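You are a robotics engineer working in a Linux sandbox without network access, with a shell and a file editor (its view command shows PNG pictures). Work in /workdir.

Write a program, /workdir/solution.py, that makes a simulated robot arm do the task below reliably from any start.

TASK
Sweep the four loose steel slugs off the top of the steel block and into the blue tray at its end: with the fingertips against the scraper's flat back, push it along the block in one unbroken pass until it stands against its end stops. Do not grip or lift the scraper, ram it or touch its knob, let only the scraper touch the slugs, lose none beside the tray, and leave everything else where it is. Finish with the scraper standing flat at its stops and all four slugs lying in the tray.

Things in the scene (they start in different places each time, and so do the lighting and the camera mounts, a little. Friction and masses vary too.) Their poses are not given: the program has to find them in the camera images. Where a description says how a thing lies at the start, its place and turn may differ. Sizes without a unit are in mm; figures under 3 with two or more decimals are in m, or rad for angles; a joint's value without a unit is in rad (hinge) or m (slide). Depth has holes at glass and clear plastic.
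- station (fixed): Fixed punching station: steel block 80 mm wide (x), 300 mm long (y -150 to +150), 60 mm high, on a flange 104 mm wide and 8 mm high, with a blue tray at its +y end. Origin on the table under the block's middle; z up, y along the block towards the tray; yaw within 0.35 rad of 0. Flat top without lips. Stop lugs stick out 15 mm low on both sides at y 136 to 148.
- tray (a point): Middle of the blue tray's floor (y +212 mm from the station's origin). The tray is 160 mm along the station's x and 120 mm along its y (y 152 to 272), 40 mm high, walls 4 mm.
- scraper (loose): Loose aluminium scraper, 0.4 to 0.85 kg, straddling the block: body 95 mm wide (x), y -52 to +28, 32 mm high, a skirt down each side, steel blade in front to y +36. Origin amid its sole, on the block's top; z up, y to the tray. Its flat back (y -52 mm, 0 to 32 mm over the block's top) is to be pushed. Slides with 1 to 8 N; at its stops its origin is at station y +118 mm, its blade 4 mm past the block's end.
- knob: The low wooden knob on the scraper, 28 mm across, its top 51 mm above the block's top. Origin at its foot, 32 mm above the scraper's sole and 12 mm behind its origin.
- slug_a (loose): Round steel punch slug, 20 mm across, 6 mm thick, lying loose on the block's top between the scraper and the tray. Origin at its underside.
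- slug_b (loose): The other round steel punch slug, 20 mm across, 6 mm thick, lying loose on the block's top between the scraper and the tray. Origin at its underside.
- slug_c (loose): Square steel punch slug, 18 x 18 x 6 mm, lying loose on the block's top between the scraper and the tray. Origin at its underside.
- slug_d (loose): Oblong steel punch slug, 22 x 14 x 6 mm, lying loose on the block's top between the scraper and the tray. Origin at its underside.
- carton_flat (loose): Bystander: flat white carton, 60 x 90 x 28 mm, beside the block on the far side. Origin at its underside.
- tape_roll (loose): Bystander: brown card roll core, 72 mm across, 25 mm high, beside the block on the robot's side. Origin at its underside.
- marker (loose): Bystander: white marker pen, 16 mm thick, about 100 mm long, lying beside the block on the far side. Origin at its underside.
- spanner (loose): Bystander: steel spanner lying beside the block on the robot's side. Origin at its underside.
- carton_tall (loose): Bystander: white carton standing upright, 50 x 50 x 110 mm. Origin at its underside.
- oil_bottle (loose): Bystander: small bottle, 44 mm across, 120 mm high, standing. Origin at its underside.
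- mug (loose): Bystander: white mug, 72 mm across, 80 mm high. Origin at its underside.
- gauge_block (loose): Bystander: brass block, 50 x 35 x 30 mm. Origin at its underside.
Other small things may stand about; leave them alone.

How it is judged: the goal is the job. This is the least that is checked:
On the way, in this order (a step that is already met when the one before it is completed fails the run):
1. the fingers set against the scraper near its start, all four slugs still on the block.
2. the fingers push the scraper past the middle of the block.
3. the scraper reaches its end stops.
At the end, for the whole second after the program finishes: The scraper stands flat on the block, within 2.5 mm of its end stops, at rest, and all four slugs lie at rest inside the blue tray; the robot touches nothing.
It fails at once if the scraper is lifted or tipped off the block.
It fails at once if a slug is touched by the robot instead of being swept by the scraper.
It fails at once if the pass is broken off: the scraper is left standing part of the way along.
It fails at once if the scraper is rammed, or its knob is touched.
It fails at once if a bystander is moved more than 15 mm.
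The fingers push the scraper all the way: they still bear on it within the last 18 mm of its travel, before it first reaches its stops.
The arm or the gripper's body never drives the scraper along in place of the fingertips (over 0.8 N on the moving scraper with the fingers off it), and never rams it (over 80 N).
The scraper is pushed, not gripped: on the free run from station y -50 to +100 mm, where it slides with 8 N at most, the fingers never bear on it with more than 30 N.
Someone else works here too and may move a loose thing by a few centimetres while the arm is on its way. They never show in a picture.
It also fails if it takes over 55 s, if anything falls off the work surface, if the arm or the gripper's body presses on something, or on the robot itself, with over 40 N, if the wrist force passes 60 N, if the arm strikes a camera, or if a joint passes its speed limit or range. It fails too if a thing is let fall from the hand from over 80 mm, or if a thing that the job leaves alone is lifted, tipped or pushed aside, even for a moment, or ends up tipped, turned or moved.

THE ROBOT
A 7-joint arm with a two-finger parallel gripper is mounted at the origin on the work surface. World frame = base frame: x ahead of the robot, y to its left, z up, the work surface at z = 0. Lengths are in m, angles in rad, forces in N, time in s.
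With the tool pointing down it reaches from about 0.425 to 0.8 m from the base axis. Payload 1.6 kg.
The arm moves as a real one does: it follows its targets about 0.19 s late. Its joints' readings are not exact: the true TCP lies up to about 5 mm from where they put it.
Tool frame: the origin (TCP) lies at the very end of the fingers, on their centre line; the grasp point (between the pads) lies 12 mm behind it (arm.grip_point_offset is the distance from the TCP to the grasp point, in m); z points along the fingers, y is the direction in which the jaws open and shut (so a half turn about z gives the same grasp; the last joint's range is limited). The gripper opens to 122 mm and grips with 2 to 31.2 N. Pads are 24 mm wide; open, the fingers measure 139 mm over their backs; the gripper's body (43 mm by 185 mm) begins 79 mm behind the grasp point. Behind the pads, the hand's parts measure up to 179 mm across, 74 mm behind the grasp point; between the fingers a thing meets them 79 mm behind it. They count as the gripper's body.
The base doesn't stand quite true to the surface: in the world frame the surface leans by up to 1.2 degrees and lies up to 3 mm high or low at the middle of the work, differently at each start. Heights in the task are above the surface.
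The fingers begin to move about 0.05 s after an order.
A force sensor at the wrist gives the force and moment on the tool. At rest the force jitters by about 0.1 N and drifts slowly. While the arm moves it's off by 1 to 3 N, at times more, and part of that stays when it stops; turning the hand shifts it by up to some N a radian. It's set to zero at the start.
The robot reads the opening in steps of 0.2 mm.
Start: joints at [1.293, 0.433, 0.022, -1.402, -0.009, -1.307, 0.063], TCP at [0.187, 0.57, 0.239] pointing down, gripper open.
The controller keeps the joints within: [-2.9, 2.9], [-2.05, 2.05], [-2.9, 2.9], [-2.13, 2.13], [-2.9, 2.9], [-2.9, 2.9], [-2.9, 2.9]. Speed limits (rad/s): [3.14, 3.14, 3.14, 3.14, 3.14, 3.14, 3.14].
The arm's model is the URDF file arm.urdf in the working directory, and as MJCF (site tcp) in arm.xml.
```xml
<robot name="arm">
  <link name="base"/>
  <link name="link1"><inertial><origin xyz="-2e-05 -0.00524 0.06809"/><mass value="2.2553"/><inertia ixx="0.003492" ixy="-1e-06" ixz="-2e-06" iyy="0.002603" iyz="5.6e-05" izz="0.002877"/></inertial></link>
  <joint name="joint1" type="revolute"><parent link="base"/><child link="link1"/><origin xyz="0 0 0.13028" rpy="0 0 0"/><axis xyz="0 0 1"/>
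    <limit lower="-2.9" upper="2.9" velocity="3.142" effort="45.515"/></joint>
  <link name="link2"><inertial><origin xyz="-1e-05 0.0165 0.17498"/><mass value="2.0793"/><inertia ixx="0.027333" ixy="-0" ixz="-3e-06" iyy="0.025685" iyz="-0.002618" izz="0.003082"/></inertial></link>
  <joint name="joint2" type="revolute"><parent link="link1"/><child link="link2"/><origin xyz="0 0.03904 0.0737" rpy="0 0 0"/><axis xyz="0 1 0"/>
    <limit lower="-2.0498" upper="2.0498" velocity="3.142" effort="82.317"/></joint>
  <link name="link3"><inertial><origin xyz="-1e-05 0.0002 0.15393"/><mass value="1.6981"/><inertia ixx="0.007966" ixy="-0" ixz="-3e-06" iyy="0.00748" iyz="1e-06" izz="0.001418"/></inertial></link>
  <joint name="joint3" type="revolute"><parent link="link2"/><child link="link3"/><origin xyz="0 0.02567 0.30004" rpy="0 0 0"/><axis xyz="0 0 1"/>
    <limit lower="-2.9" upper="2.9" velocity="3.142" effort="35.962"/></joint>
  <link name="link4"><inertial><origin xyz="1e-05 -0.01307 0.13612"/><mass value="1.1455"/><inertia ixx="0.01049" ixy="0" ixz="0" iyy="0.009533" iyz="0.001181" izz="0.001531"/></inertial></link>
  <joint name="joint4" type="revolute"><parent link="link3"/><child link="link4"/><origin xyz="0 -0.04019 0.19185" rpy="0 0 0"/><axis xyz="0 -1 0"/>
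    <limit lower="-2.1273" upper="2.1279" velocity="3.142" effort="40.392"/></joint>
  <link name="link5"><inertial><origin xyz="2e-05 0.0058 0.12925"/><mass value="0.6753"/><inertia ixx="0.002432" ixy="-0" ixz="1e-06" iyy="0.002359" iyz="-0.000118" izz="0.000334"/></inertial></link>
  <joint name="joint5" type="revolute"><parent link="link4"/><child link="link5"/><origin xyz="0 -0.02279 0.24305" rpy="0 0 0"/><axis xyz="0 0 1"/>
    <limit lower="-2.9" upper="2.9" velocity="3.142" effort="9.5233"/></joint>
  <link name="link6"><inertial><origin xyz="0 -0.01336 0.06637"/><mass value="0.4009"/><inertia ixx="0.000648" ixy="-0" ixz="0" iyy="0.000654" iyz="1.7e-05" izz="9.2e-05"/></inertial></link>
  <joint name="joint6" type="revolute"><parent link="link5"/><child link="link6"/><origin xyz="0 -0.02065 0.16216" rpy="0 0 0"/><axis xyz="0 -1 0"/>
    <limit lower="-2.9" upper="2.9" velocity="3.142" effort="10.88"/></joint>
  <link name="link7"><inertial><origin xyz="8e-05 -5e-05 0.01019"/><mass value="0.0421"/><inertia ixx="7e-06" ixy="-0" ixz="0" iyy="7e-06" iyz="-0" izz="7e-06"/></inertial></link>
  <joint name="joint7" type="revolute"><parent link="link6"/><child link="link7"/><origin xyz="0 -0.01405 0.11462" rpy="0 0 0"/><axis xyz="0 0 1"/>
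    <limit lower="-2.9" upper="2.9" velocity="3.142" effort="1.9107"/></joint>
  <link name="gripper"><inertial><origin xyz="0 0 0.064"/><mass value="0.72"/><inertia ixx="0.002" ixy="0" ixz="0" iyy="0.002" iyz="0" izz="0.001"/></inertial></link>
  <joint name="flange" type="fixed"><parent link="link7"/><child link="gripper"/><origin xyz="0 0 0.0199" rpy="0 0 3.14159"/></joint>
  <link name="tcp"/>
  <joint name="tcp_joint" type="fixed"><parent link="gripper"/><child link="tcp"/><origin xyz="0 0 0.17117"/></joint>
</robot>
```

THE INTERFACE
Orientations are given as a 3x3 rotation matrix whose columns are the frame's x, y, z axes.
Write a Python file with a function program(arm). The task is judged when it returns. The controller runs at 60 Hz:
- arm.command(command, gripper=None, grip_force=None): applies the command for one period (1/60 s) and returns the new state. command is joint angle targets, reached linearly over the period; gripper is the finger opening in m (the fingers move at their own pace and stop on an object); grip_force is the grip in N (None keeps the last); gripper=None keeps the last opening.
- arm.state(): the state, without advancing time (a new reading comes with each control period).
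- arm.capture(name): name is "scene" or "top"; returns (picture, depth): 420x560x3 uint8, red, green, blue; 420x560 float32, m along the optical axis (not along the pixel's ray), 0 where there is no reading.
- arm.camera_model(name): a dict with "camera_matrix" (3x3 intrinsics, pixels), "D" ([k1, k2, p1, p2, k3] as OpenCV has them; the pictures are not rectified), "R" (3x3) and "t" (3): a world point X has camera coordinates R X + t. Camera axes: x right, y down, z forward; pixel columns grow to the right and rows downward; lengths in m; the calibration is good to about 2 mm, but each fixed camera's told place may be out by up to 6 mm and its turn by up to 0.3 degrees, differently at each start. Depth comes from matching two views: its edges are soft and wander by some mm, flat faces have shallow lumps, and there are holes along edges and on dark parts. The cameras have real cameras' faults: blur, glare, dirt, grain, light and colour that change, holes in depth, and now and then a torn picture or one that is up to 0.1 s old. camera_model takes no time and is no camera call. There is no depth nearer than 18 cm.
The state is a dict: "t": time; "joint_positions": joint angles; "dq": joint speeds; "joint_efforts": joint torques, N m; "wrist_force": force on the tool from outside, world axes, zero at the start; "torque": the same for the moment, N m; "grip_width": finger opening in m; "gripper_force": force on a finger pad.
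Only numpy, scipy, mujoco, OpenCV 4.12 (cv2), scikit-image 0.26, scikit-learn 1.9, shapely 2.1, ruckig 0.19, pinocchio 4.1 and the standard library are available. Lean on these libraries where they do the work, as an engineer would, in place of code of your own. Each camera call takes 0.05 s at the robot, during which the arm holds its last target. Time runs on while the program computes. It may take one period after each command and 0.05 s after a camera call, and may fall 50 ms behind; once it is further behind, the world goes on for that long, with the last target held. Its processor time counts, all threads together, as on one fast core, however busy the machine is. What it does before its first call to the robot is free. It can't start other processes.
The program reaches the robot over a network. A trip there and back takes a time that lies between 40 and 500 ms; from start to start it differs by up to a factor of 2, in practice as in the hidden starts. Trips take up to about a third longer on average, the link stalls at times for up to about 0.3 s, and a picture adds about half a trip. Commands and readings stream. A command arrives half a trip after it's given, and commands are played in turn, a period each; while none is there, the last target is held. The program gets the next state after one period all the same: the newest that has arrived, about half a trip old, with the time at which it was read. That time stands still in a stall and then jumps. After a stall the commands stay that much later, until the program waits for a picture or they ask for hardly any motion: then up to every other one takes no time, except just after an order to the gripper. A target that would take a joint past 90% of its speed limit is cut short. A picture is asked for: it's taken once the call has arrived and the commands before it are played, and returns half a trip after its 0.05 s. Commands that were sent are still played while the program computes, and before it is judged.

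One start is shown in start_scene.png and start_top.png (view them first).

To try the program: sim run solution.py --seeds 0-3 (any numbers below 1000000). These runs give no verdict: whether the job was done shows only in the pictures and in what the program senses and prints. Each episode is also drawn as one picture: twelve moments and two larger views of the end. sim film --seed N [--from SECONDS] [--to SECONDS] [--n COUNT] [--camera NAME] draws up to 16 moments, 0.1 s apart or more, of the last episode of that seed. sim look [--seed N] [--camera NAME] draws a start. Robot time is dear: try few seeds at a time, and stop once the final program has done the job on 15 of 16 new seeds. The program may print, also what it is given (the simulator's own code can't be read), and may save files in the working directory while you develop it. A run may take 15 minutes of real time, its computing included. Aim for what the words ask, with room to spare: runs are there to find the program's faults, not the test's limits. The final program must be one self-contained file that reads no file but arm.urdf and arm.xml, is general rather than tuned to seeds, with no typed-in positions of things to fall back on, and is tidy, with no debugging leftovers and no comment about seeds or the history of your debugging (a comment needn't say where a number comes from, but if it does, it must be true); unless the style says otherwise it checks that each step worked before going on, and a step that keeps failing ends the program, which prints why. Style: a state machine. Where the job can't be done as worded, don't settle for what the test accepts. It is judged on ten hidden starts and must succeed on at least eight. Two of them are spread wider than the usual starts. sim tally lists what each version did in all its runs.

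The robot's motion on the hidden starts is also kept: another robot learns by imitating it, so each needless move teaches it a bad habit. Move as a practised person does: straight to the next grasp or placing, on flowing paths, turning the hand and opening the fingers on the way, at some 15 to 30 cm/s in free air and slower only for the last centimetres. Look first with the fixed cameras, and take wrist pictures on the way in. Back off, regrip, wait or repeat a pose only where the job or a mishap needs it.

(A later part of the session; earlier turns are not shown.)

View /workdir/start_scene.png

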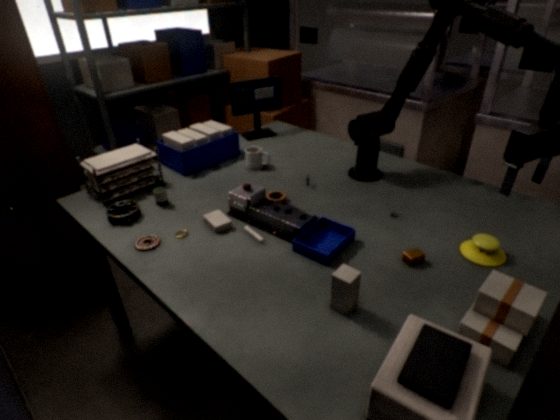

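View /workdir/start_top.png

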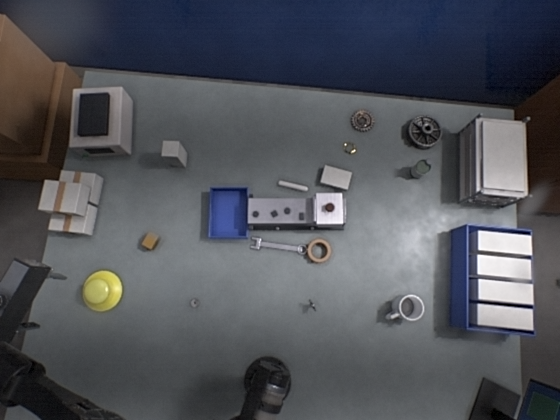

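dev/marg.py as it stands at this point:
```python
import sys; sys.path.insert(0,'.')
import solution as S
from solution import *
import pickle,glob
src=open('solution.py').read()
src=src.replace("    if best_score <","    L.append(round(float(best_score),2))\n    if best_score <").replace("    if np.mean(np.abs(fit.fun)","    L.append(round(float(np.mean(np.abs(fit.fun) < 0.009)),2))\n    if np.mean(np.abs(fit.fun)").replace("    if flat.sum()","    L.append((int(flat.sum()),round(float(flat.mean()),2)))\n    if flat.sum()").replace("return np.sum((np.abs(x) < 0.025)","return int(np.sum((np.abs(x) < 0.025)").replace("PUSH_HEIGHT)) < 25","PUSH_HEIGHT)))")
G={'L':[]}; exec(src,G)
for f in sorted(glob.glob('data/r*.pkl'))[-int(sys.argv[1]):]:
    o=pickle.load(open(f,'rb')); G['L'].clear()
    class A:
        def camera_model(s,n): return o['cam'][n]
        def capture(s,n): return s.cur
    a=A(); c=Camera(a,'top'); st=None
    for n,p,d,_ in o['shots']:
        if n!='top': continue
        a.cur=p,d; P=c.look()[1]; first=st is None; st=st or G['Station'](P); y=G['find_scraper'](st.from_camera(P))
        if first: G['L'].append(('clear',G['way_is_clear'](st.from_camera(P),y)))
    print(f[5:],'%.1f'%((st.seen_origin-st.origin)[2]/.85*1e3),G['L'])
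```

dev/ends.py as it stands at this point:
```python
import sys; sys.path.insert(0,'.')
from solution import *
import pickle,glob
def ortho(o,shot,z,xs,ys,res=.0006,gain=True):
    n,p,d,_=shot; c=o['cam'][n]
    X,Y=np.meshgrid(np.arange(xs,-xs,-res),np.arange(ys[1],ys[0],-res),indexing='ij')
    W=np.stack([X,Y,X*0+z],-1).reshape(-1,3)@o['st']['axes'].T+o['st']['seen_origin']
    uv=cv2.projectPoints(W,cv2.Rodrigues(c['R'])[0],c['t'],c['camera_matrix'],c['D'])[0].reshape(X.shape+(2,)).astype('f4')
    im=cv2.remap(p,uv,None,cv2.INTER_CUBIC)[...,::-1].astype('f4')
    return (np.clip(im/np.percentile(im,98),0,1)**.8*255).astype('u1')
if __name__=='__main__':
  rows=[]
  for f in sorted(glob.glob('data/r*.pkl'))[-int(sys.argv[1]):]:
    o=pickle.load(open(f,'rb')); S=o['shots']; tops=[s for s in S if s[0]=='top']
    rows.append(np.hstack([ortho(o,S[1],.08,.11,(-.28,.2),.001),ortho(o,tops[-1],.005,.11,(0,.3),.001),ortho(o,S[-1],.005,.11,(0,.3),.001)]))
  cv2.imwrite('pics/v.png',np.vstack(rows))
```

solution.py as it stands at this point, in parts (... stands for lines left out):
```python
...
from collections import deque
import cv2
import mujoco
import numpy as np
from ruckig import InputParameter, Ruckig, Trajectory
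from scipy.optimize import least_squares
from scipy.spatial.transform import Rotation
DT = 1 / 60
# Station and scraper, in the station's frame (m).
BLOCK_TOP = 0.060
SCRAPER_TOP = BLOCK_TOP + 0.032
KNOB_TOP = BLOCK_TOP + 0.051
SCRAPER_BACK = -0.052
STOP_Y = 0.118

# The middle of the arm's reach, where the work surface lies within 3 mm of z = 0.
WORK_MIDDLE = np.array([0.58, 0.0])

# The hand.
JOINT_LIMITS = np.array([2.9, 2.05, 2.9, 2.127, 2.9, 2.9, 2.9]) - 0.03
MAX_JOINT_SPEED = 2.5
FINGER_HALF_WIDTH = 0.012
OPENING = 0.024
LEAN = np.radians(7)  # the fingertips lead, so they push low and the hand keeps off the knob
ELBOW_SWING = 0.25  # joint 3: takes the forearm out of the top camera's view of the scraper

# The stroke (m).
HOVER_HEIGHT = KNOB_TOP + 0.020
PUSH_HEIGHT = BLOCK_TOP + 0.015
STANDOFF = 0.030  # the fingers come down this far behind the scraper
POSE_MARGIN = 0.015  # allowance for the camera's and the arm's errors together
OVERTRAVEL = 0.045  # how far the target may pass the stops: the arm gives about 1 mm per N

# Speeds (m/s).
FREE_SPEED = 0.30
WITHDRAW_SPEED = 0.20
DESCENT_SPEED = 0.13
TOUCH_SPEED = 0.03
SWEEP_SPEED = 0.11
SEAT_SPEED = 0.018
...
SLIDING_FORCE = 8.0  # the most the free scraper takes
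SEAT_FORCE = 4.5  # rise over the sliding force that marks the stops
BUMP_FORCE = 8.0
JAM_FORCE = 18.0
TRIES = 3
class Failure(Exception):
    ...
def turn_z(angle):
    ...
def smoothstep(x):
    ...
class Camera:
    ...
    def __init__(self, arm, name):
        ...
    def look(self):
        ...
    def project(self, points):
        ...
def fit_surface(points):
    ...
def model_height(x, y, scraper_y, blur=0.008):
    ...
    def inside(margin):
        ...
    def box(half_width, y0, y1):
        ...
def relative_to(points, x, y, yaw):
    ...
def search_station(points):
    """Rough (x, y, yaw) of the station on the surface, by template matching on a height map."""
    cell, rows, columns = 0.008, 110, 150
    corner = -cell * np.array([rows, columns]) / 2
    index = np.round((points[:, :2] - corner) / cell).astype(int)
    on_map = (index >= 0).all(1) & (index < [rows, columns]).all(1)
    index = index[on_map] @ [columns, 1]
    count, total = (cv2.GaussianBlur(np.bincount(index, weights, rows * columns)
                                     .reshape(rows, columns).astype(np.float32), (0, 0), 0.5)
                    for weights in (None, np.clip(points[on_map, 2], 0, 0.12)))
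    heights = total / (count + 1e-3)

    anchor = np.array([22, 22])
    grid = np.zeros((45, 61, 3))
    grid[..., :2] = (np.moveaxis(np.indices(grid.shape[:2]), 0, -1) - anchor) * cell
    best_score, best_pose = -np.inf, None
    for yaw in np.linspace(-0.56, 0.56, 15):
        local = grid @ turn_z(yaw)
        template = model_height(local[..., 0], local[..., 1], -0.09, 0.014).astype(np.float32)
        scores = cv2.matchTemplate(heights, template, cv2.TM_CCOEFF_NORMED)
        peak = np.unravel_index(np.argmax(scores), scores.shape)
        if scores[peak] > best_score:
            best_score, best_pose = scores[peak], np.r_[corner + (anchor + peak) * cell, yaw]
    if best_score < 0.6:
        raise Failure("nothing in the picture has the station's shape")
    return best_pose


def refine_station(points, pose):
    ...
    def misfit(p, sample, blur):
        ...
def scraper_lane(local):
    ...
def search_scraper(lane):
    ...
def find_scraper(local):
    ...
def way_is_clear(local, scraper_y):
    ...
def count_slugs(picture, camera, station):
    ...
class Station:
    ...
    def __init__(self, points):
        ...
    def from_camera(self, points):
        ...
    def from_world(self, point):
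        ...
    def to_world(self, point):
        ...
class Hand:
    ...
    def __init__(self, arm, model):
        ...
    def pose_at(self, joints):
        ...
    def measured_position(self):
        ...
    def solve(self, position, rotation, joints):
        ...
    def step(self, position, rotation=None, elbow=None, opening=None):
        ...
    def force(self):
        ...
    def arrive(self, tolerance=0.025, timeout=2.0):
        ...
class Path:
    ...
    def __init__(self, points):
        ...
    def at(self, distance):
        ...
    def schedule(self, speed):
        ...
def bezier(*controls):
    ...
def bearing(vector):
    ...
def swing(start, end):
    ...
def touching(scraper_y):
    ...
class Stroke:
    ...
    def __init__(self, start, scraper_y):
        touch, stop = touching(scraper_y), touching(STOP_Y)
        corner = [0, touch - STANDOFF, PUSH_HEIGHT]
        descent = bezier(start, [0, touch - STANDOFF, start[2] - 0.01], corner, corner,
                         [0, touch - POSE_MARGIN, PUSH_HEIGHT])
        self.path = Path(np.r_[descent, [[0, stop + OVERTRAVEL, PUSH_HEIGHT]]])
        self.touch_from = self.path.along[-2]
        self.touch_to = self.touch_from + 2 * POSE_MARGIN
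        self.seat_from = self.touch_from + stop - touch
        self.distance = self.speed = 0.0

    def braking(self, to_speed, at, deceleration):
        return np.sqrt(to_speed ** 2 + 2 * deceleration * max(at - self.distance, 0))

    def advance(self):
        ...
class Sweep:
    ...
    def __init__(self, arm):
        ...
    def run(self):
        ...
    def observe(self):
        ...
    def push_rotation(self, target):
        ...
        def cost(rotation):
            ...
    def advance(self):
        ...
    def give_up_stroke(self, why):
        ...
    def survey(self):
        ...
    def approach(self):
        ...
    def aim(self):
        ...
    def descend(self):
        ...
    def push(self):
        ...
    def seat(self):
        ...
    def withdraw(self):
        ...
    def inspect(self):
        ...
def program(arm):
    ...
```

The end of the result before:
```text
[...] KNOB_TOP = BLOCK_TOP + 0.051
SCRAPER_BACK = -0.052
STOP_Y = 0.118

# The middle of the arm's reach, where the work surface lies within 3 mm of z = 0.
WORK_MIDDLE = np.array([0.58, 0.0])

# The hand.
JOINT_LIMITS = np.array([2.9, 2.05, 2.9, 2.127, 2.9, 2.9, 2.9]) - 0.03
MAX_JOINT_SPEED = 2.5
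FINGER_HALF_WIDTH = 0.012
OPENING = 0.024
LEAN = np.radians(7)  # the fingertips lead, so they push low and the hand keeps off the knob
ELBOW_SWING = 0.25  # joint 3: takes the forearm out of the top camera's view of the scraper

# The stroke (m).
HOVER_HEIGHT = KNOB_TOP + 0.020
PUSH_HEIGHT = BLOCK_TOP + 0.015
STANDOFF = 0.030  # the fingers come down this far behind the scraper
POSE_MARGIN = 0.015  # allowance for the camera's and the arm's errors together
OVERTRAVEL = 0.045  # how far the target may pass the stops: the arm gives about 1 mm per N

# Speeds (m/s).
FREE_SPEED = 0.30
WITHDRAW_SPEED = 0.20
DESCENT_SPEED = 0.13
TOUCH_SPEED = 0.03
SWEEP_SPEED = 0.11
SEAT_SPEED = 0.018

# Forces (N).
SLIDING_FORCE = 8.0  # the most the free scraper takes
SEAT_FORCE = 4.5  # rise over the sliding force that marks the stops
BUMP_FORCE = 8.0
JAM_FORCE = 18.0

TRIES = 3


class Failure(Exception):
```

```bash
cd /workdir; python3 - <<'E'
s=open('solution.py').read()
def rep(a,b):
    global s
    assert s.count(a)==1,a
    s=s.replace(a,b)
rep("STANDOFF = 0.030 ","DIP = 0.004  # the arm overshoots downwards at the end of a descent\nSTANDOFF = 0.030 ")
rep('''        corner = [0, touch - STANDOFF, PUSH_HEIGHT]
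''','''        corner = [0, touch - STANDOFF, PUSH_HEIGHT + DIP]
''')
rep('''[0, touch - POSE_MARGIN, PUSH_HEIGHT])
        self.path = Path(np.r_[descent, [[0, stop + OVERTRAVEL, PUSH_HEIGHT]]])
        self.touch_from = self.path.along[-2]
''','''[0, touch - POSE_MARGIN, PUSH_HEIGHT + DIP])
        level = [[0, touch + POSE_MARGIN, PUSH_HEIGHT], [0, stop + OVERTRAVEL, PUSH_HEIGHT]]
        self.path = Path(np.r_[descent, level])
        self.touch_from = self.path.along[len(descent) - 1]
''')
rep("# The middle of the arm's reach, where the work surface lies within 3 mm of z = 0.","# About the middle of the work area, where the surface lies within some 3 mm of z = 0.")
rep('''    best_score, best_pose = -np.inf, None
''','''    scraper_y = -0.150 - SCRAPER_BACK  # the template has the scraper at the block's start
    best_score, best_pose = -np.inf, None
''')
rep("local[..., 1], -0.09, 0.014)","local[..., 1], scraper_y, 0.014)")
rep("        return np.sqrt(to_speed ** 2",'        """The speed from which the hand can still slow to `to_speed` by distance `at`."""\n        return np.sqrt(to_speed ** 2')
open('solution.py','w').write(s)
E
python3 dev/marg.py 3; sim run solution.py --seeds 100-107
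cat > dev/sheet.py <<'E'
import cv2,glob,sys,numpy as np,os
T=[]
for s in range(int(sys.argv[1]),int(sys.argv[2])+1):
    im=cv2.imread(max(glob.glob('pics/film_*_%d.png'%s),key=os.path.getmtime))[675:]; row=[]
    for v,roi in((im[:,:600],(100,350,100,330)),(im[:,600:],(240,480,190,360))):
        b=v.astype(int); m=((b[...,0]-b[...,2])>45).astype('u1'); k=np.zeros_like(m); k[roi[2]:roi[3],roi[0]:roi[1]]=1
        n,l,st,c=cv2.connectedComponentsWithStats(m*k); x,y=c[1+np.argmax(st[1:,4])].astype(int)
        row.append(cv2.resize(v[y-50:y+45,x-55:x+65],None,fx=4,fy=4,interpolation=cv2.INTER_CUBIC))
    t=np.hstack(row); cv2.putText(t,str(s),(5,25),0,.9,(0,255,255),2); T.append(t)
cv2.imwrite('pics/v.png',np.vstack([np.hstack(T[i:i+2]) for i in range(0,len(T),2)]))
E
python3 dev/sheet.py 100 107
```

View /workdir/pics/v.png

```text
r1799225032429.pkl -3.4 [0.94, 0.81, (457, 0.94), ('clear', 0)]
r1799225064323.pkl 0.5 [0.96, 0.84, (487, 0.94), ('clear', 0), (449, 0.99), (420, 0.95)]
r1799225108918.pkl -3.4 [0.94, 0.81, (457, 0.94), ('clear', 0), (420, 0.93), (466, 0.96)]
seed 100: ran (12.29 s, 0.07 s of it while the program computed)
  peaks (forces smoothed over 0.04 s; joint_speed as a share of its limit): {'wrist_N': 9.18, 'joint_speed': 0.22}
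  printed:
    The scraper is at its stops; 2 of 4 slugs can be made out in the tray (its near wall, glare or another slug can hide one).
seed 101: ran (12.22 s, 0.06 s of it while the program computed)
  peaks (forces smoothed over 0.04 s; joint_speed as a share of its limit): {'wrist_N': 8.18, 'joint_speed': 0.21}
  printed:
    The scraper is at its stops; 2 of 4 slugs can be made out in the tray (its near wall, glare or another slug can hide one).
seed 102: ran (11.52 s, 0.06 s of it while the program computed)
  peaks (forces smoothed over 0.04 s; joint_speed as a share of its limit): {'wrist_N': 11.32, 'joint_speed': 0.23}
  printed:
    The scraper is at its stops; 4 of 4 slugs can be made out in the tray.
seed 103: ran (12.07 s, 0.05 s of it while the program computed)
  peaks (forces smoothed over 0.04 s; joint_speed as a share of its limit): {'wrist_N': 8.38, 'joint_speed': 0.23}
  printed:
    The scraper is at its stops; 4 of 4 slugs can be made out in the tray.
seed 104: ran (12.12 s)
  peaks (forces smoothed over 0.04 s; joint_speed as a share of its limit): {'wrist_N': 7.85, 'joint_speed': 0.24}
  printed:
    The scraper is at its stops; 4 of 4 slugs can be made out in the tray.
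seed 105: ran (11.52 s)
  peaks (forces smoothed over 0.04 s; joint_speed as a share of its limit): {'wrist_N': 9.42, 'joint_speed': 0.25}
  printed:
    The scraper is at its stops; 4 of 4 slugs can be made out in the tray.
seed 106: ran (12.06 s, 0.05 s of it while the program computed)
  peaks (forces smoothed over 0.04 s; joint_speed as a share of its limit): {'wrist_N': 8.22, 'joint_speed': 0.24}
  printed:
    The scraper is at its stops; 4 of 4 slugs can be made out in the tray.
seed 107: ran (12.91 s, 0.05 s of it while the program computed)
  peaks (forces smoothed over 0.04 s; joint_speed as a share of its limit): {'wrist_N': 10.73, 'joint_speed': 0.21}
  printed:
    The scraper is at its stops; 3 of 4 slugs can be made out in the tray (its near wall, glare or another slug can hide one).
seed 100 drawn, picture: /workdir/pics/film_23_100.png
seed 101 drawn, picture: /workdir/pics/film_23_101.png
seed 102 drawn, picture: /workdir/pics/film_23_102.png
seed 103 drawn, picture: /workdir/pics/film_23_103.png
seed 104 drawn, picture: /workdir/pics/film_23_104.png
seed 105 drawn, picture: /workdir/pics/film_23_105.png
seed 106 drawn, picture: /workdir/pics/film_23_106.png
seed 107 drawn, picture: /workdir/pics/film_23_107.png
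8 run
```

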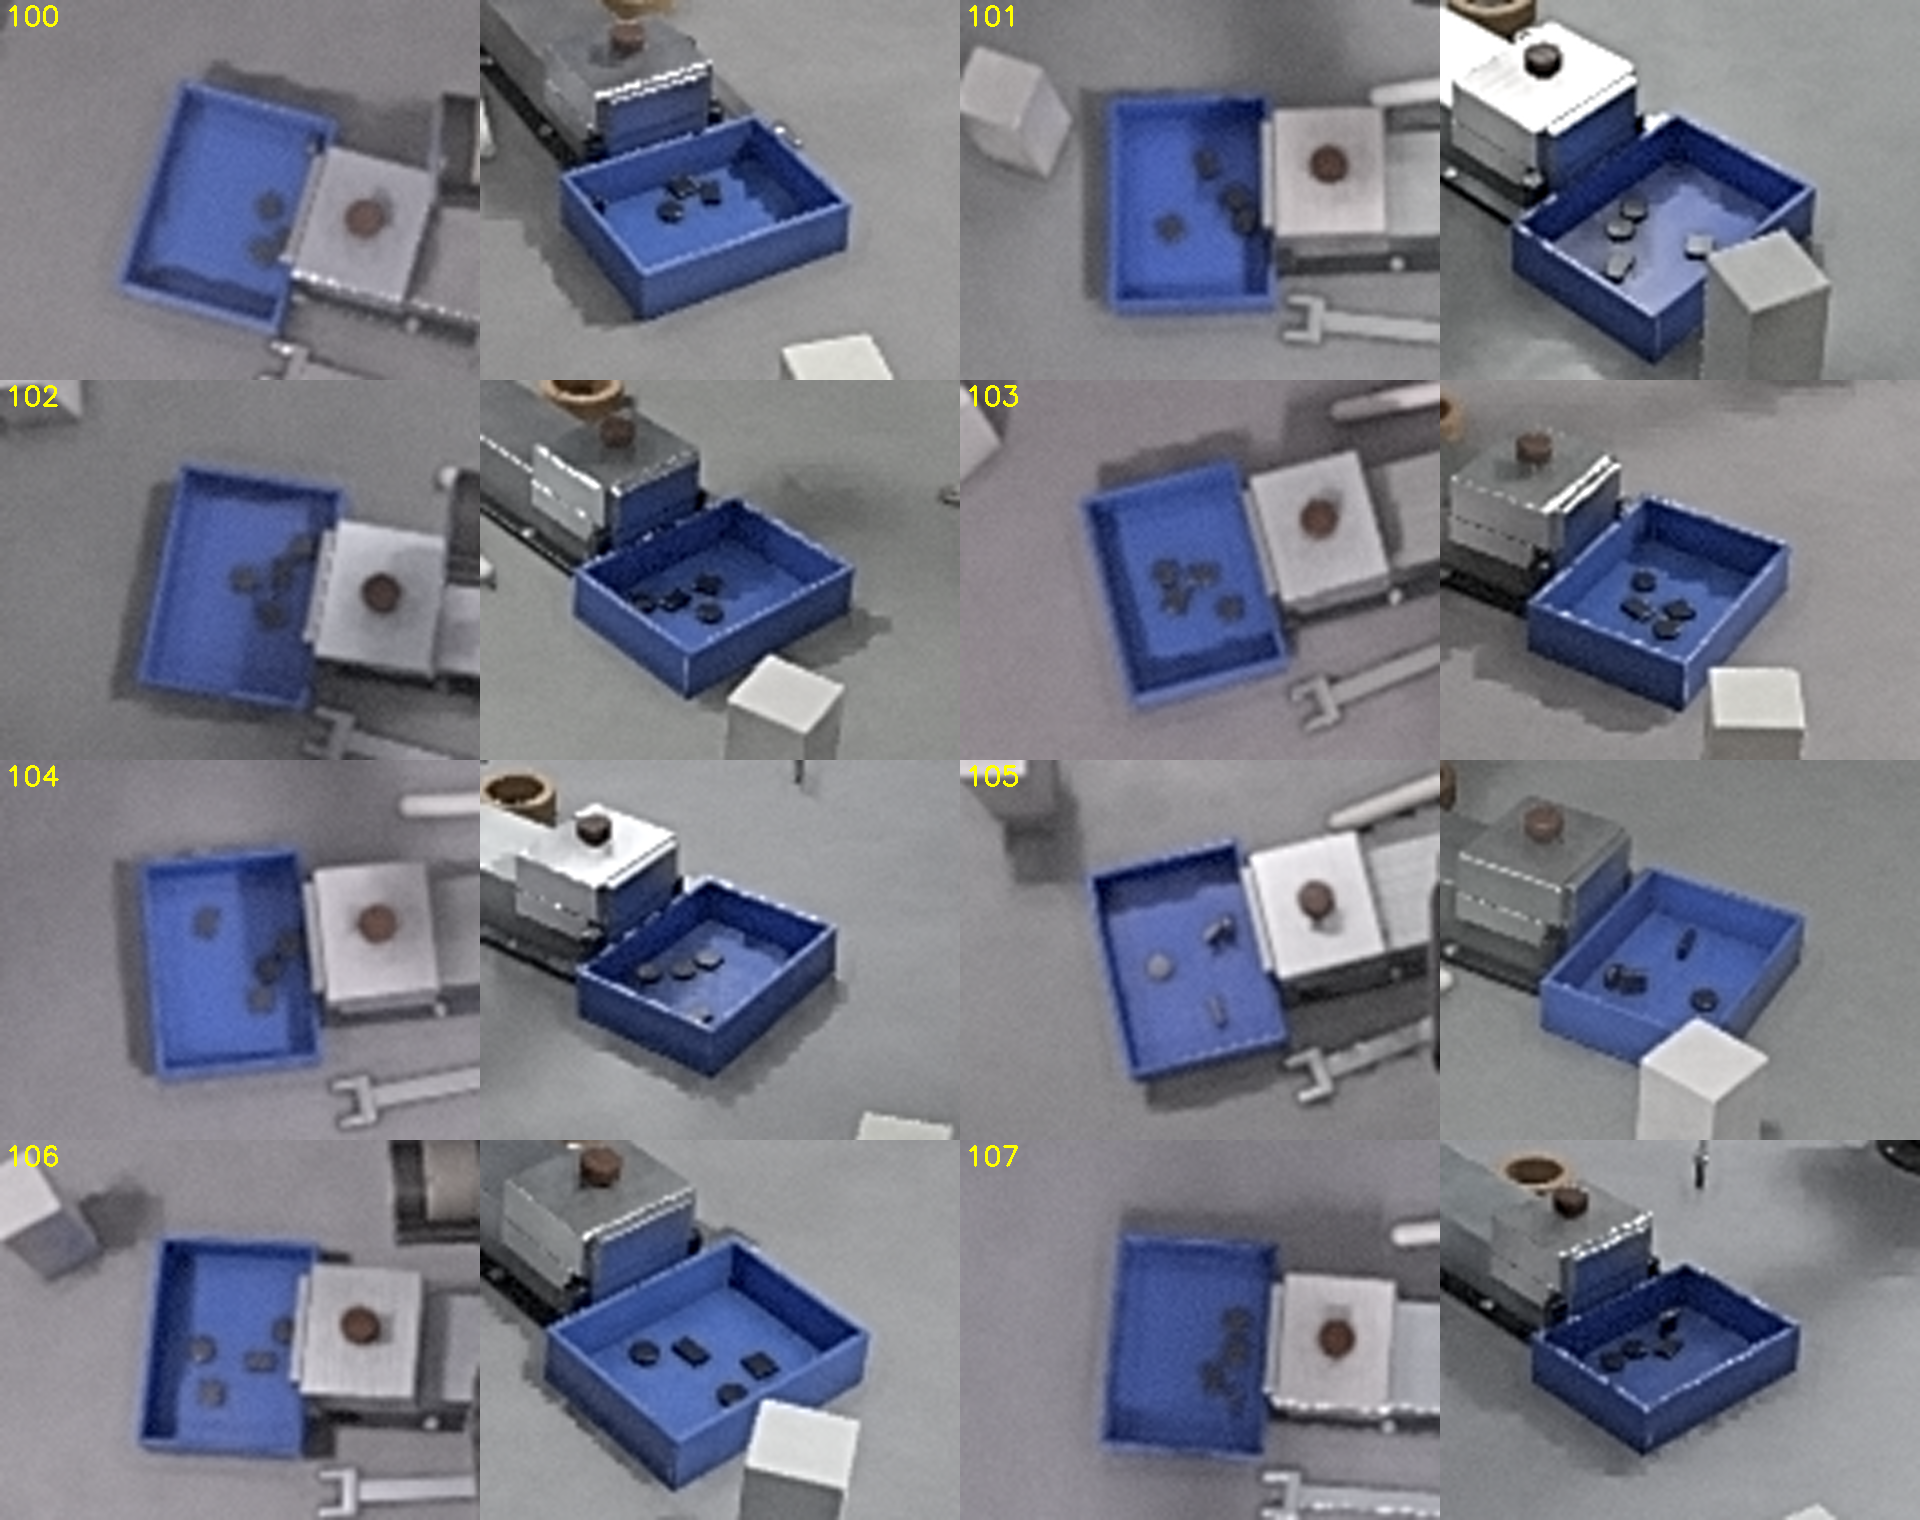

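```bash
cd /workdir; sim film --seed 105 --from 8.0 --to 11.5 --n 8 --camera top;  sim film --seed 100 --from 8.6 --to 12.29 --n 8 --camera top; python3 -c "
import cv2,glob
for f in glob.glob('pics/part*'): print(f,cv2.imread(f).shape)"
```

```text
picture: /workdir/pics/part_1_105.png
picture: /workdir/pics/part_2_100.png
pics/part_1_105.png (900, 1200, 3)
pics/part_0_9.png (675, 1200, 3)
pics/part_2_100.png (900, 1200, 3)
```

```bash
cd /workdir; python3 - <<'E'
import cv2,numpy as np
rows=[]
for f in('pics/part_1_105.png','pics/part_2_100.png'):
    im=cv2.imread(f); T=[im[r*300:r*300+300,c*400:c*400+400] for r in range(3) for c in range(3)][:8]
    b=T[-1].astype(int); m=((b[...,0]-b[...,2])>45).astype('u1'); m[:60]=0; m[:,240:]=0;m[:,:60]=0
    n,l,st,c=cv2.connectedComponentsWithStats(m); x,y=c[1+np.argmax(st[1:,4])].astype(int)
    rows.append(np.hstack([cv2.resize(t[y-30:y+30,x-22:x+26],None,fx=5,fy=5,interpolation=cv2.INTER_CUBIC) for t in T]))
cv2.imwrite('pics/v.png',np.vstack(rows))
E
```

View /workdir/pics/v.png

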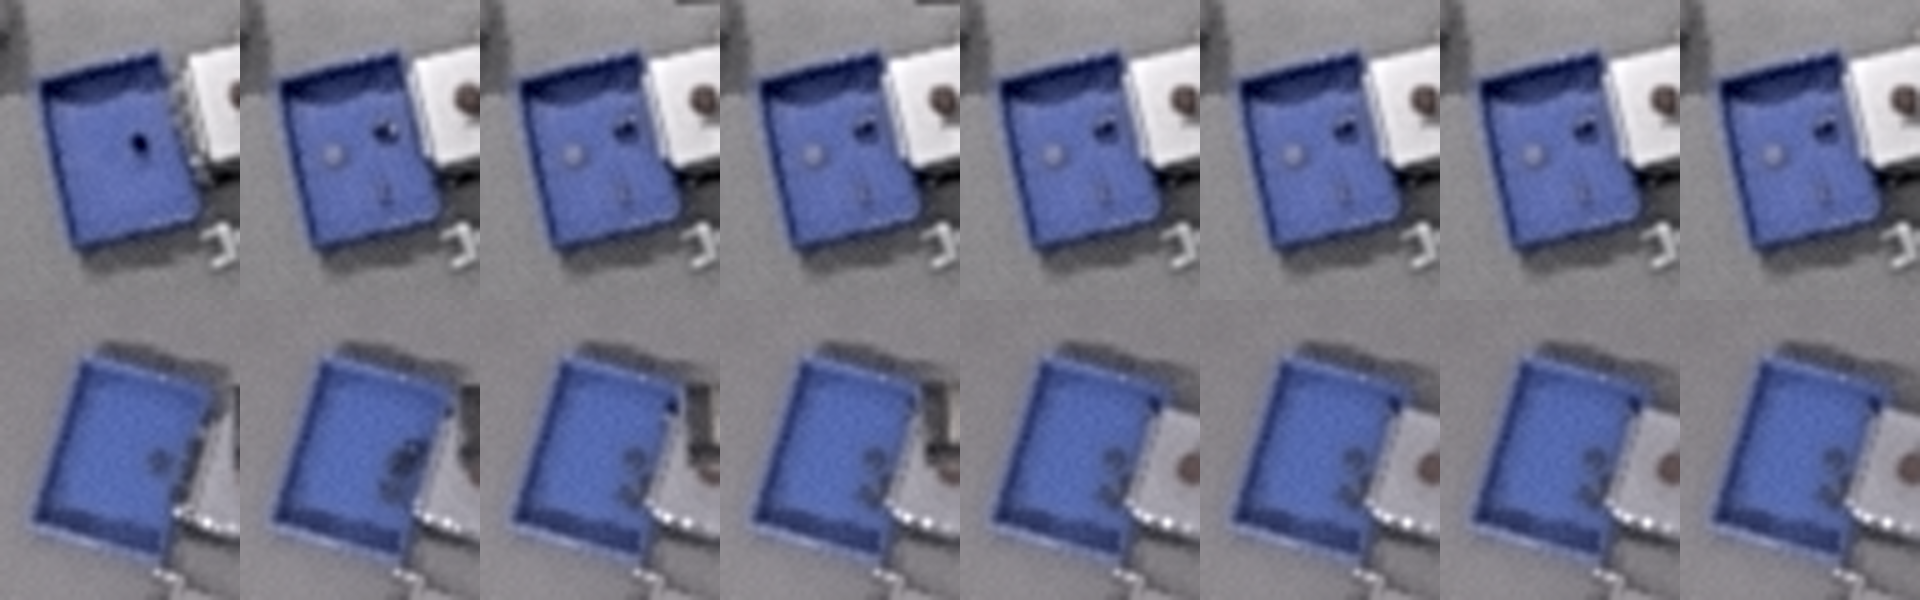

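```bash
cd /workdir; sim run solution.py --seeds 108-115 | grep -v drawn; python3 dev/sheet.py 108 115; sim tally
```

View /workdir/pics/v.png

```text
seed 108: ran (12.75 s, 0.05 s of it while the program computed)
  peaks (forces smoothed over 0.04 s; joint_speed as a share of its limit): {'wrist_N': 9.25, 'joint_speed': 0.2}
  printed:
    The scraper is at its stops; 4 of 4 slugs can be made out in the tray.
seed 109: ran (12.79 s)
  peaks (forces smoothed over 0.04 s; joint_speed as a share of its limit): {'wrist_N': 11.57, 'joint_speed': 0.25}
  printed:
    The scraper is at its stops; 3 of 4 slugs can be made out in the tray (its near wall, glare or another slug can hide one).
seed 110: ran (12.17 s, 0.06 s of it while the program computed)
  peaks (forces smoothed over 0.04 s; joint_speed as a share of its limit): {'wrist_N': 8.41, 'joint_speed': 0.21}
  printed:
    The scraper is at its stops; 4 of 4 slugs can be made out in the tray.
seed 111: ran (13.14 s)
  peaks (forces smoothed over 0.04 s; joint_speed as a share of its limit): {'wrist_N': 9.83, 'joint_speed': 0.21}
  printed:
    The scraper is at its stops; 3 of 4 slugs can be made out in the tray (its near wall, glare or another slug can hide one).
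seed 112: ran (11.06 s, 0.05 s of it while the program computed)
  peaks (forces smoothed over 0.04 s; joint_speed as a share of its limit): {'wrist_N': 11.34, 'joint_speed': 0.23}
  printed:
    The scraper is at its stops; 4 of 4 slugs can be made out in the tray.
seed 113: ran (12.63 s, 0.06 s of it while the program computed)
  peaks (forces smoothed over 0.04 s; joint_speed as a share of its limit): {'wrist_N': 9.5, 'joint_speed': 0.2}
  printed:
    The scraper is at its stops; 3 of 4 slugs can be made out in the tray (its near wall, glare or another slug can hide one).
seed 114: ran (12.96 s, 0.06 s of it while the program computed)
  peaks (forces smoothed over 0.04 s; joint_speed as a share of its limit): {'wrist_N': 8.68, 'joint_speed': 0.21}
  printed:
    The scraper is at its stops; 3 of 4 slugs can be made out in the tray (its near wall, glare or another slug can hide one).
seed 115: ran (12.49 s, 0.12 s of it while the program computed)
  peaks (forces smoothed over 0.04 s; joint_speed as a share of its limit): {'wrist_N': 9.8, 'joint_speed': 0.24}
  printed:
    The scraper is at its stops; 4 of 4 slugs can be made out in the tray.
8 run
version 1, dev/grab.py: 3 runs, on seeds 0-2; peak wrist force 2 N, highest fall 0 mm, largest shift of a thing to be left alone 0 mm
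version 2, dev/logged.py: 2 runs, on seeds 0-1; peak wrist force 11 N, highest fall 31 mm, largest shift of a thing to be left alone 0 mm
version 3, dev/logged.py: 6 runs, on seeds 2-7; peak wrist force 11 N, highest fall 33 mm, largest shift of a thing to be left alone 0 mm
version 4, dev/burst.py: 1 runs, on seeds 8; peak wrist force 1 N, highest fall 0 mm, largest shift of a thing to be left alone 0 mm
version 5, dev/moved+.py: 1 runs, on seeds 9; peak wrist force 0 N, highest fall 0 mm, largest shift of a thing to be left alone 0 mm
version 6, dev/moved-.py: 1 runs, on seeds 10; peak wrist force 9 N, highest fall 32 mm, largest shift of a thing to be left alone 0 mm
version 7, dev/moved+.py: 1 runs, on seeds 9; peak wrist force 8 N, highest fall 29 mm, largest shift of a thing to be left alone 0 mm
version 8, solution.py as it stands: 16 runs, on seeds 100-115; peak wrist force 12 N, highest fall 34 mm, largest shift of a thing to be left alone 0 mm
```

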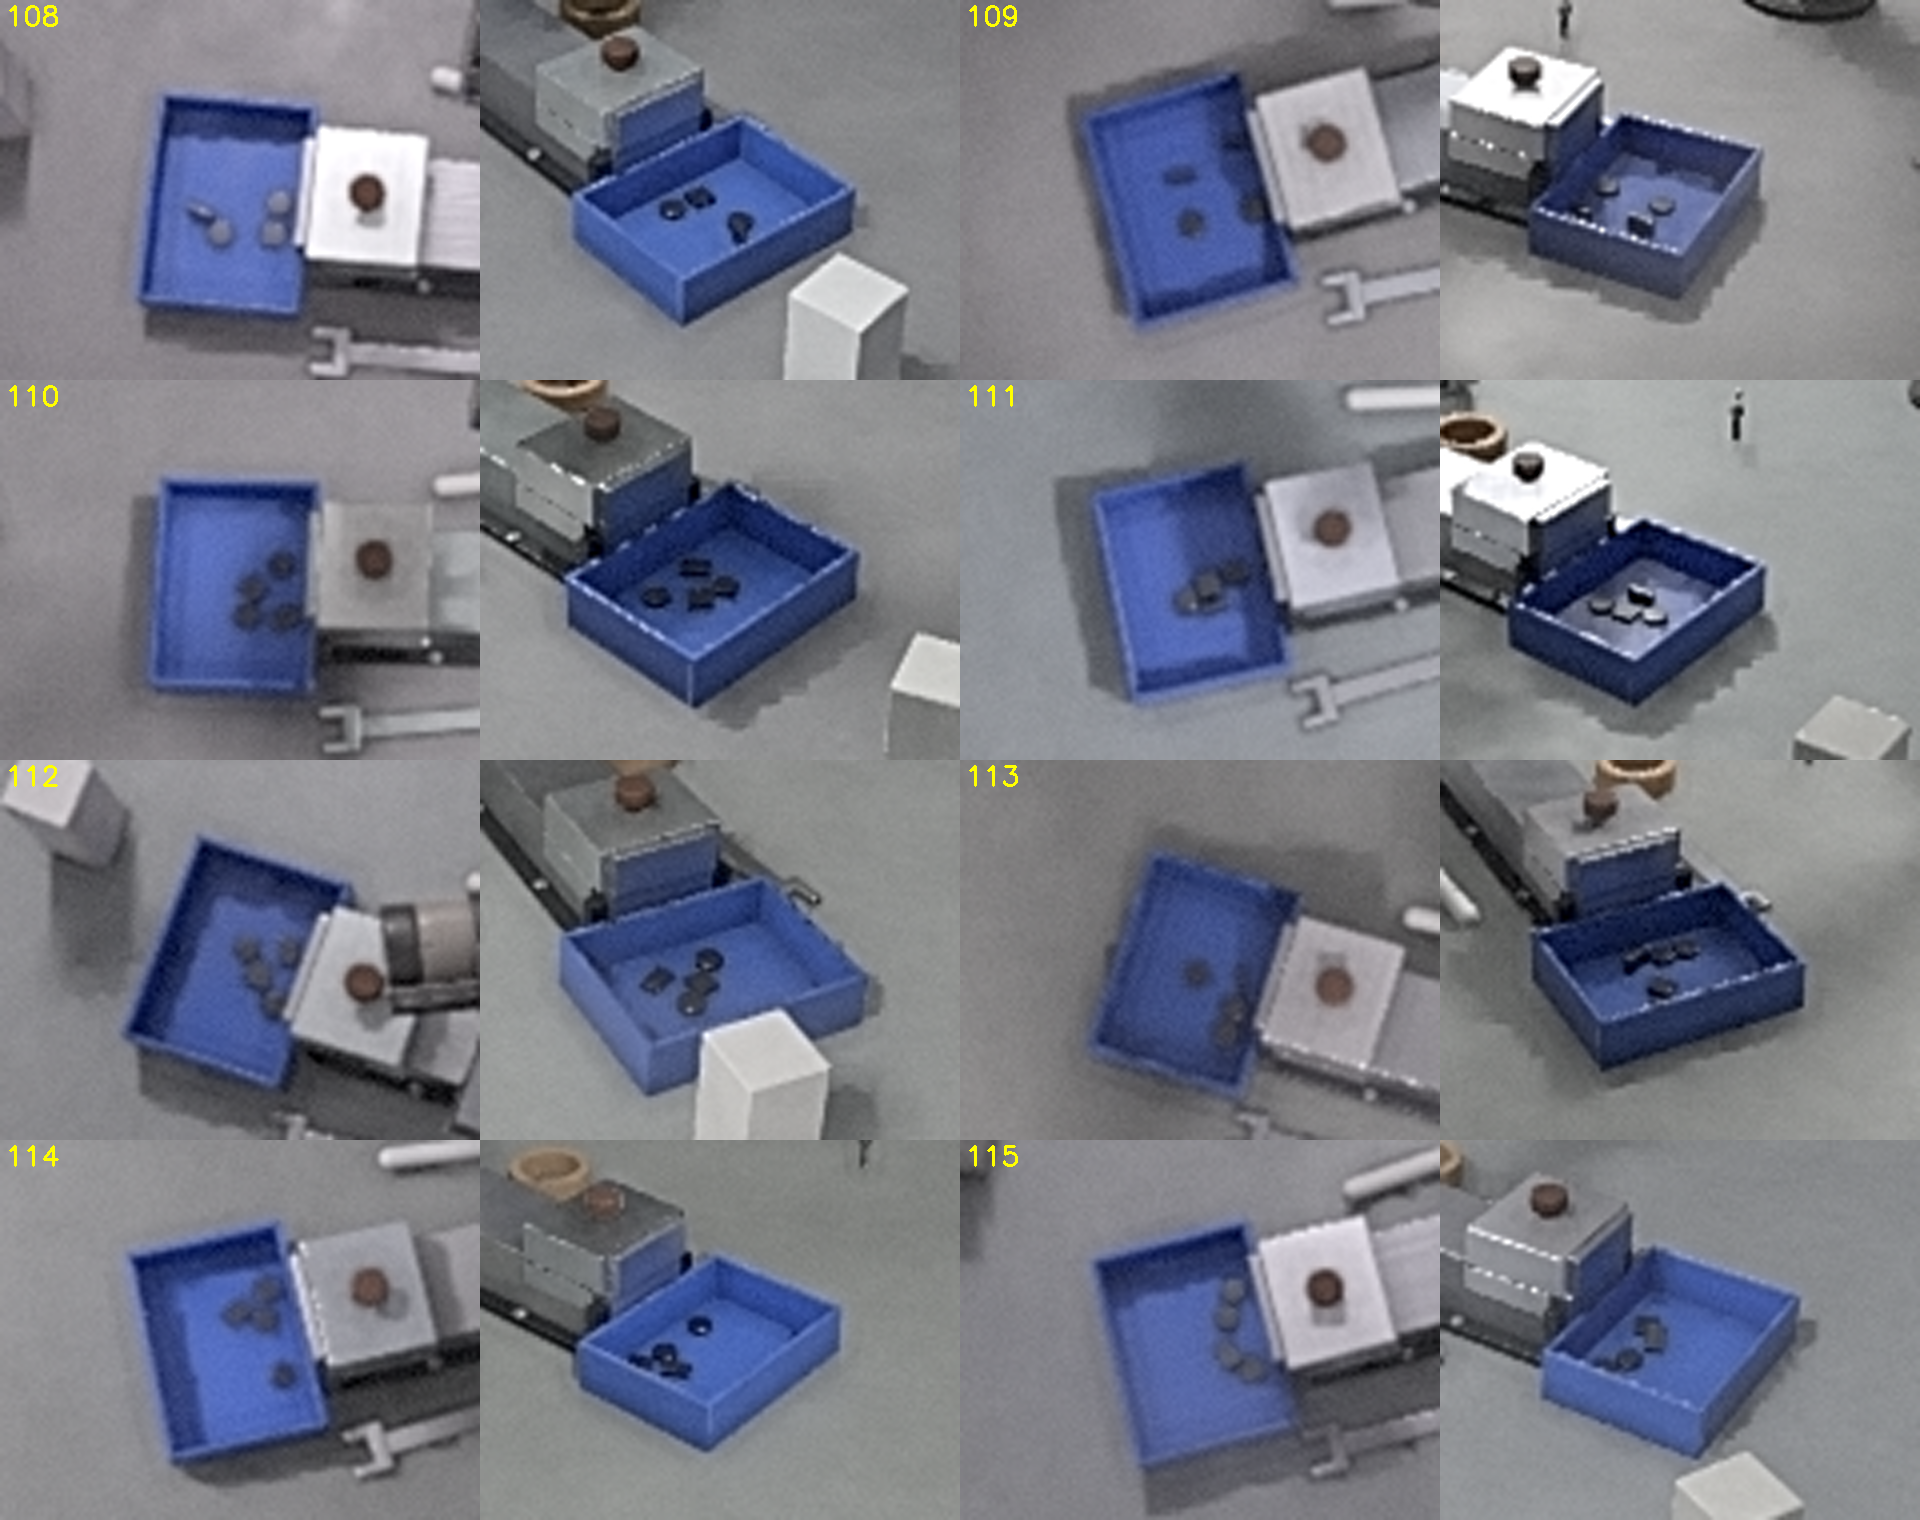

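```bash
cd /workdir; rm -rf __pycache__ data; grep -n -i -E "print|seed|debug|open\(" solution.py; awk 'length>120' solution.py; sed -n '/^class Stroke/,$p' solution.py
```

```text
432:                print(f"Stopped in {state.__name__.upper()}: {failure}.")
471:        print(f"Backing off: {why}.")
559:        print(f"The scraper is at its stops; {slugs} of 4 slugs can be made out in the tray"
class Stroke:
    """Down behind the scraper and along the block, slow where a contact is due; in the station's frame."""

    def __init__(self, start, scraper_y):
        touch, stop = touching(scraper_y), touching(STOP_Y)
        corner = [0, touch - STANDOFF, PUSH_HEIGHT + DIP]
        descent = bezier(start, [0, touch - STANDOFF, start[2] - 0.01], corner, corner,
                         [0, touch - POSE_MARGIN, PUSH_HEIGHT + DIP])
        level = [[0, touch + POSE_MARGIN, PUSH_HEIGHT], [0, stop + OVERTRAVEL, PUSH_HEIGHT]]
        self.path = Path(np.r_[descent, level])
        self.touch_from = self.path.along[len(descent) - 1]
        self.touch_to = self.touch_from + 2 * POSE_MARGIN
        self.seat_from = self.touch_from + stop - touch
        self.distance = self.speed = 0.0

    def braking(self, to_speed, at, deceleration):
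        """The speed from which the hand can still slow to `to_speed` by distance `at`."""
        return np.sqrt(to_speed ** 2 + 2 * deceleration * max(at - self.distance, 0))

    def advance(self):
        """The next period's point."""
        if self.distance < self.touch_to:
            limit = min(DESCENT_SPEED, self.braking(TOUCH_SPEED, self.touch_from, 0.2))
        else:
            limit = SWEEP_SPEED
        self.speed = min(limit, self.braking(SEAT_SPEED, self.seat_from, 0.3), self.speed + 0.4 * DT)
        self.distance += self.speed * DT
        return self.path.at(self.distance)


# ---------------------------------------------------------------- the job

class Sweep:
    """The state machine: each state does its step, checks it and returns the next state."""

    def __init__(self, arm):
        model = mujoco.MjModel.from_xml_path("arm.xml")
        self.camera = Camera(arm, "top")
        self.hand = Hand(arm, model)
        self.station = None
        self.scraper_y = None
        self.stroke = None
        self.strokes = 0
        self.free_force = None
        self.sliding_force = None
        self.trouble = None

    def run(self):
        state = self.survey
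        while state is not None:
            try:
                state = state()
            except Failure as failure:
                print(f"Stopped in {state.__name__.upper()}: {failure}.")
                return

    def observe(self):
        """Locate the scraper, and the station if it isn't known yet; a bad picture is taken again."""
        for remaining in reversed(range(TRIES)):
            picture, points = self.camera.look()
            try:
                station = self.station or Station(points)
                local = station.from_camera(points)
                self.scraper_y = find_scraper(local)
            except Failure:
                if not remaining:
                    raise
            else:
                self.station = station
                return picture, local

    def push_rotation(self, target):
        """Jaws across the block, by the smaller turn of the hand that the last joint allows."""
        hand = self.hand
        down = np.array([[0, 1, 0], [1, 0, 0], [0, 0, -1.0]])
        leaning = self.station.axes @ Rotation.from_euler("x", LEAN).as_matrix() @ down

        def cost(rotation):
            turn = Rotation.from_matrix(rotation @ hand.rotation.T).as_rotvec()[2]
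            last_joint = hand.joints[6] + bearing(target) - bearing(hand.position) - turn
            return abs(last_joint) > JOINT_LIMITS[6] - 0.2, abs(turn)

        return min((leaning, leaning @ turn_z(np.pi)), key=cost)

    def advance(self):
        """One period of the stroke; returns the TCP's measured station y and the contact force."""
        self.hand.step(self.station.to_world(self.stroke.advance()))
        y = self.station.from_world(self.hand.measured_position())[1]
        return y, (self.hand.force() - self.free_force) @ self.station.axes

    def give_up_stroke(self, why):
        self.trouble = why
        print(f"Backing off: {why}.")
        return self.withdraw

    def survey(self):
        """Find the station and the scraper."""
        _, local = self.observe()
        if not way_is_clear(local, self.scraper_y):
            raise Failure("something stands behind the scraper, where the fingers must go")
        return self.approach

    def approach(self):
        """Swing to above and behind the scraper, turning the hand and closing the fingers on the way."""
        hand = self.hand
        hover = self.station.to_world([0, touching(self.scraper_y) - STANDOFF, HOVER_HEIGHT])
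        path, start, elbow = swing(hand.position, hover), hand.rotation, hand.joints[2]
        turn = Rotation.from_matrix(self.push_rotation(hover) @ start.T).as_rotvec()
        for distance in path.schedule(FREE_SPEED):
            share = smoothstep(distance / (0.9 * path.length))
            hand.step(path.at(distance), Rotation.from_rotvec(share * turn).as_matrix() @ start,
                      elbow + share * (ELBOW_SWING - elbow), OPENING)
        if abs(hand.state["grip_width"] - OPENING) > 0.01:
            raise Failure("the fingers don't close to their pushing width")
        return self.aim

    def aim(self):
        """Look again, as the scraper may have been moved meanwhile, and plan the stroke."""
        self.observe()
        self.hand.arrive()
        self.stroke = Stroke(self.station.from_world(self.hand.position), self.scraper_y)
        self.strokes += 1
        self.free_force = self.hand.force()
        self.trouble = None
        return self.descend

    def descend(self):
        """Come down behind the scraper without meeting anything."""
        while self.stroke.distance < self.stroke.touch_from + POSE_MARGIN:
            _, force = self.advance()
            if force[2] > BUMP_FORCE:
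                return self.give_up_stroke("the fingers met something on the way down")
        return self.push

    def push(self):
        """Set the fingertips on the scraper's back and sweep to just short of the stops."""
        resistance = deque(maxlen=45)
        y = -np.inf
        while y < touching(STOP_Y) - POSE_MARGIN - 0.005:
            y, force = self.advance()
            if np.linalg.norm(force) > JAM_FORCE or self.stroke.distance >= self.stroke.path.length:
                return self.give_up_stroke("the scraper doesn't slide freely")
            if y > touching(self.scraper_y) + POSE_MARGIN:
                resistance.append(-force[1])
        self.sliding_force = np.median(resistance) if resistance else SLIDING_FORCE
        return self.seat

    def seat(self):
        """Creep on until the fingers stand still while the force rises."""
        recent = deque(maxlen=12)
        while self.stroke.distance < self.stroke.path.length:
            y, force = self.advance()
            recent.append(y)
            standing = len(recent) == recent.maxlen and y - recent[0] < 0.001
            if (standing and -force[1] > self.sliding_force + SEAT_FORCE) or np.linalg.norm(force) > JAM_FORCE:
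                return self.withdraw
        return self.give_up_stroke("the end stops weren't felt")

    def withdraw(self):
        """Draw straight back until the fingers are free, then up, out of the camera's way."""
        start = self.station.from_world(self.hand.position)
        actual = self.station.from_world(self.hand.measured_position())
        free = np.array([0, min(start[1], actual[1]) - 0.008, max(start[2], actual[2])])
        end = np.array([0, free[1] - 0.05, HOVER_HEIGHT])
        path = Path(np.r_[[start], bezier(free, free - [0, 0.025, 0], end)])
        for distance in path.schedule(WITHDRAW_SPEED):
            self.hand.step(self.station.to_world(path.at(distance)))
        return self.inspect

    def inspect(self):
        """See that the scraper stands flat at its stops and the slugs lie in the tray."""
        picture, _ = self.observe()
        self.hand.arrive()
        short = STOP_Y - self.scraper_y
        if short > 0.008:
            if self.strokes >= TRIES:
                raise Failure(f"the scraper stays {1000 * short:.0f} mm short of its stops"
                              + (f": {self.trouble}" if self.trouble else ""))
            return self.aim
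        slugs = count_slugs(picture, self.camera, self.station)
        print(f"The scraper is at its stops; {slugs} of 4 slugs can be made out in the tray"
              + ("." if slugs == 4 else " (its near wall, glare or another slug can hide one)."))
        return None


def program(arm):
    cv2.setNumThreads(1)
    Sweep(arm).run()
```

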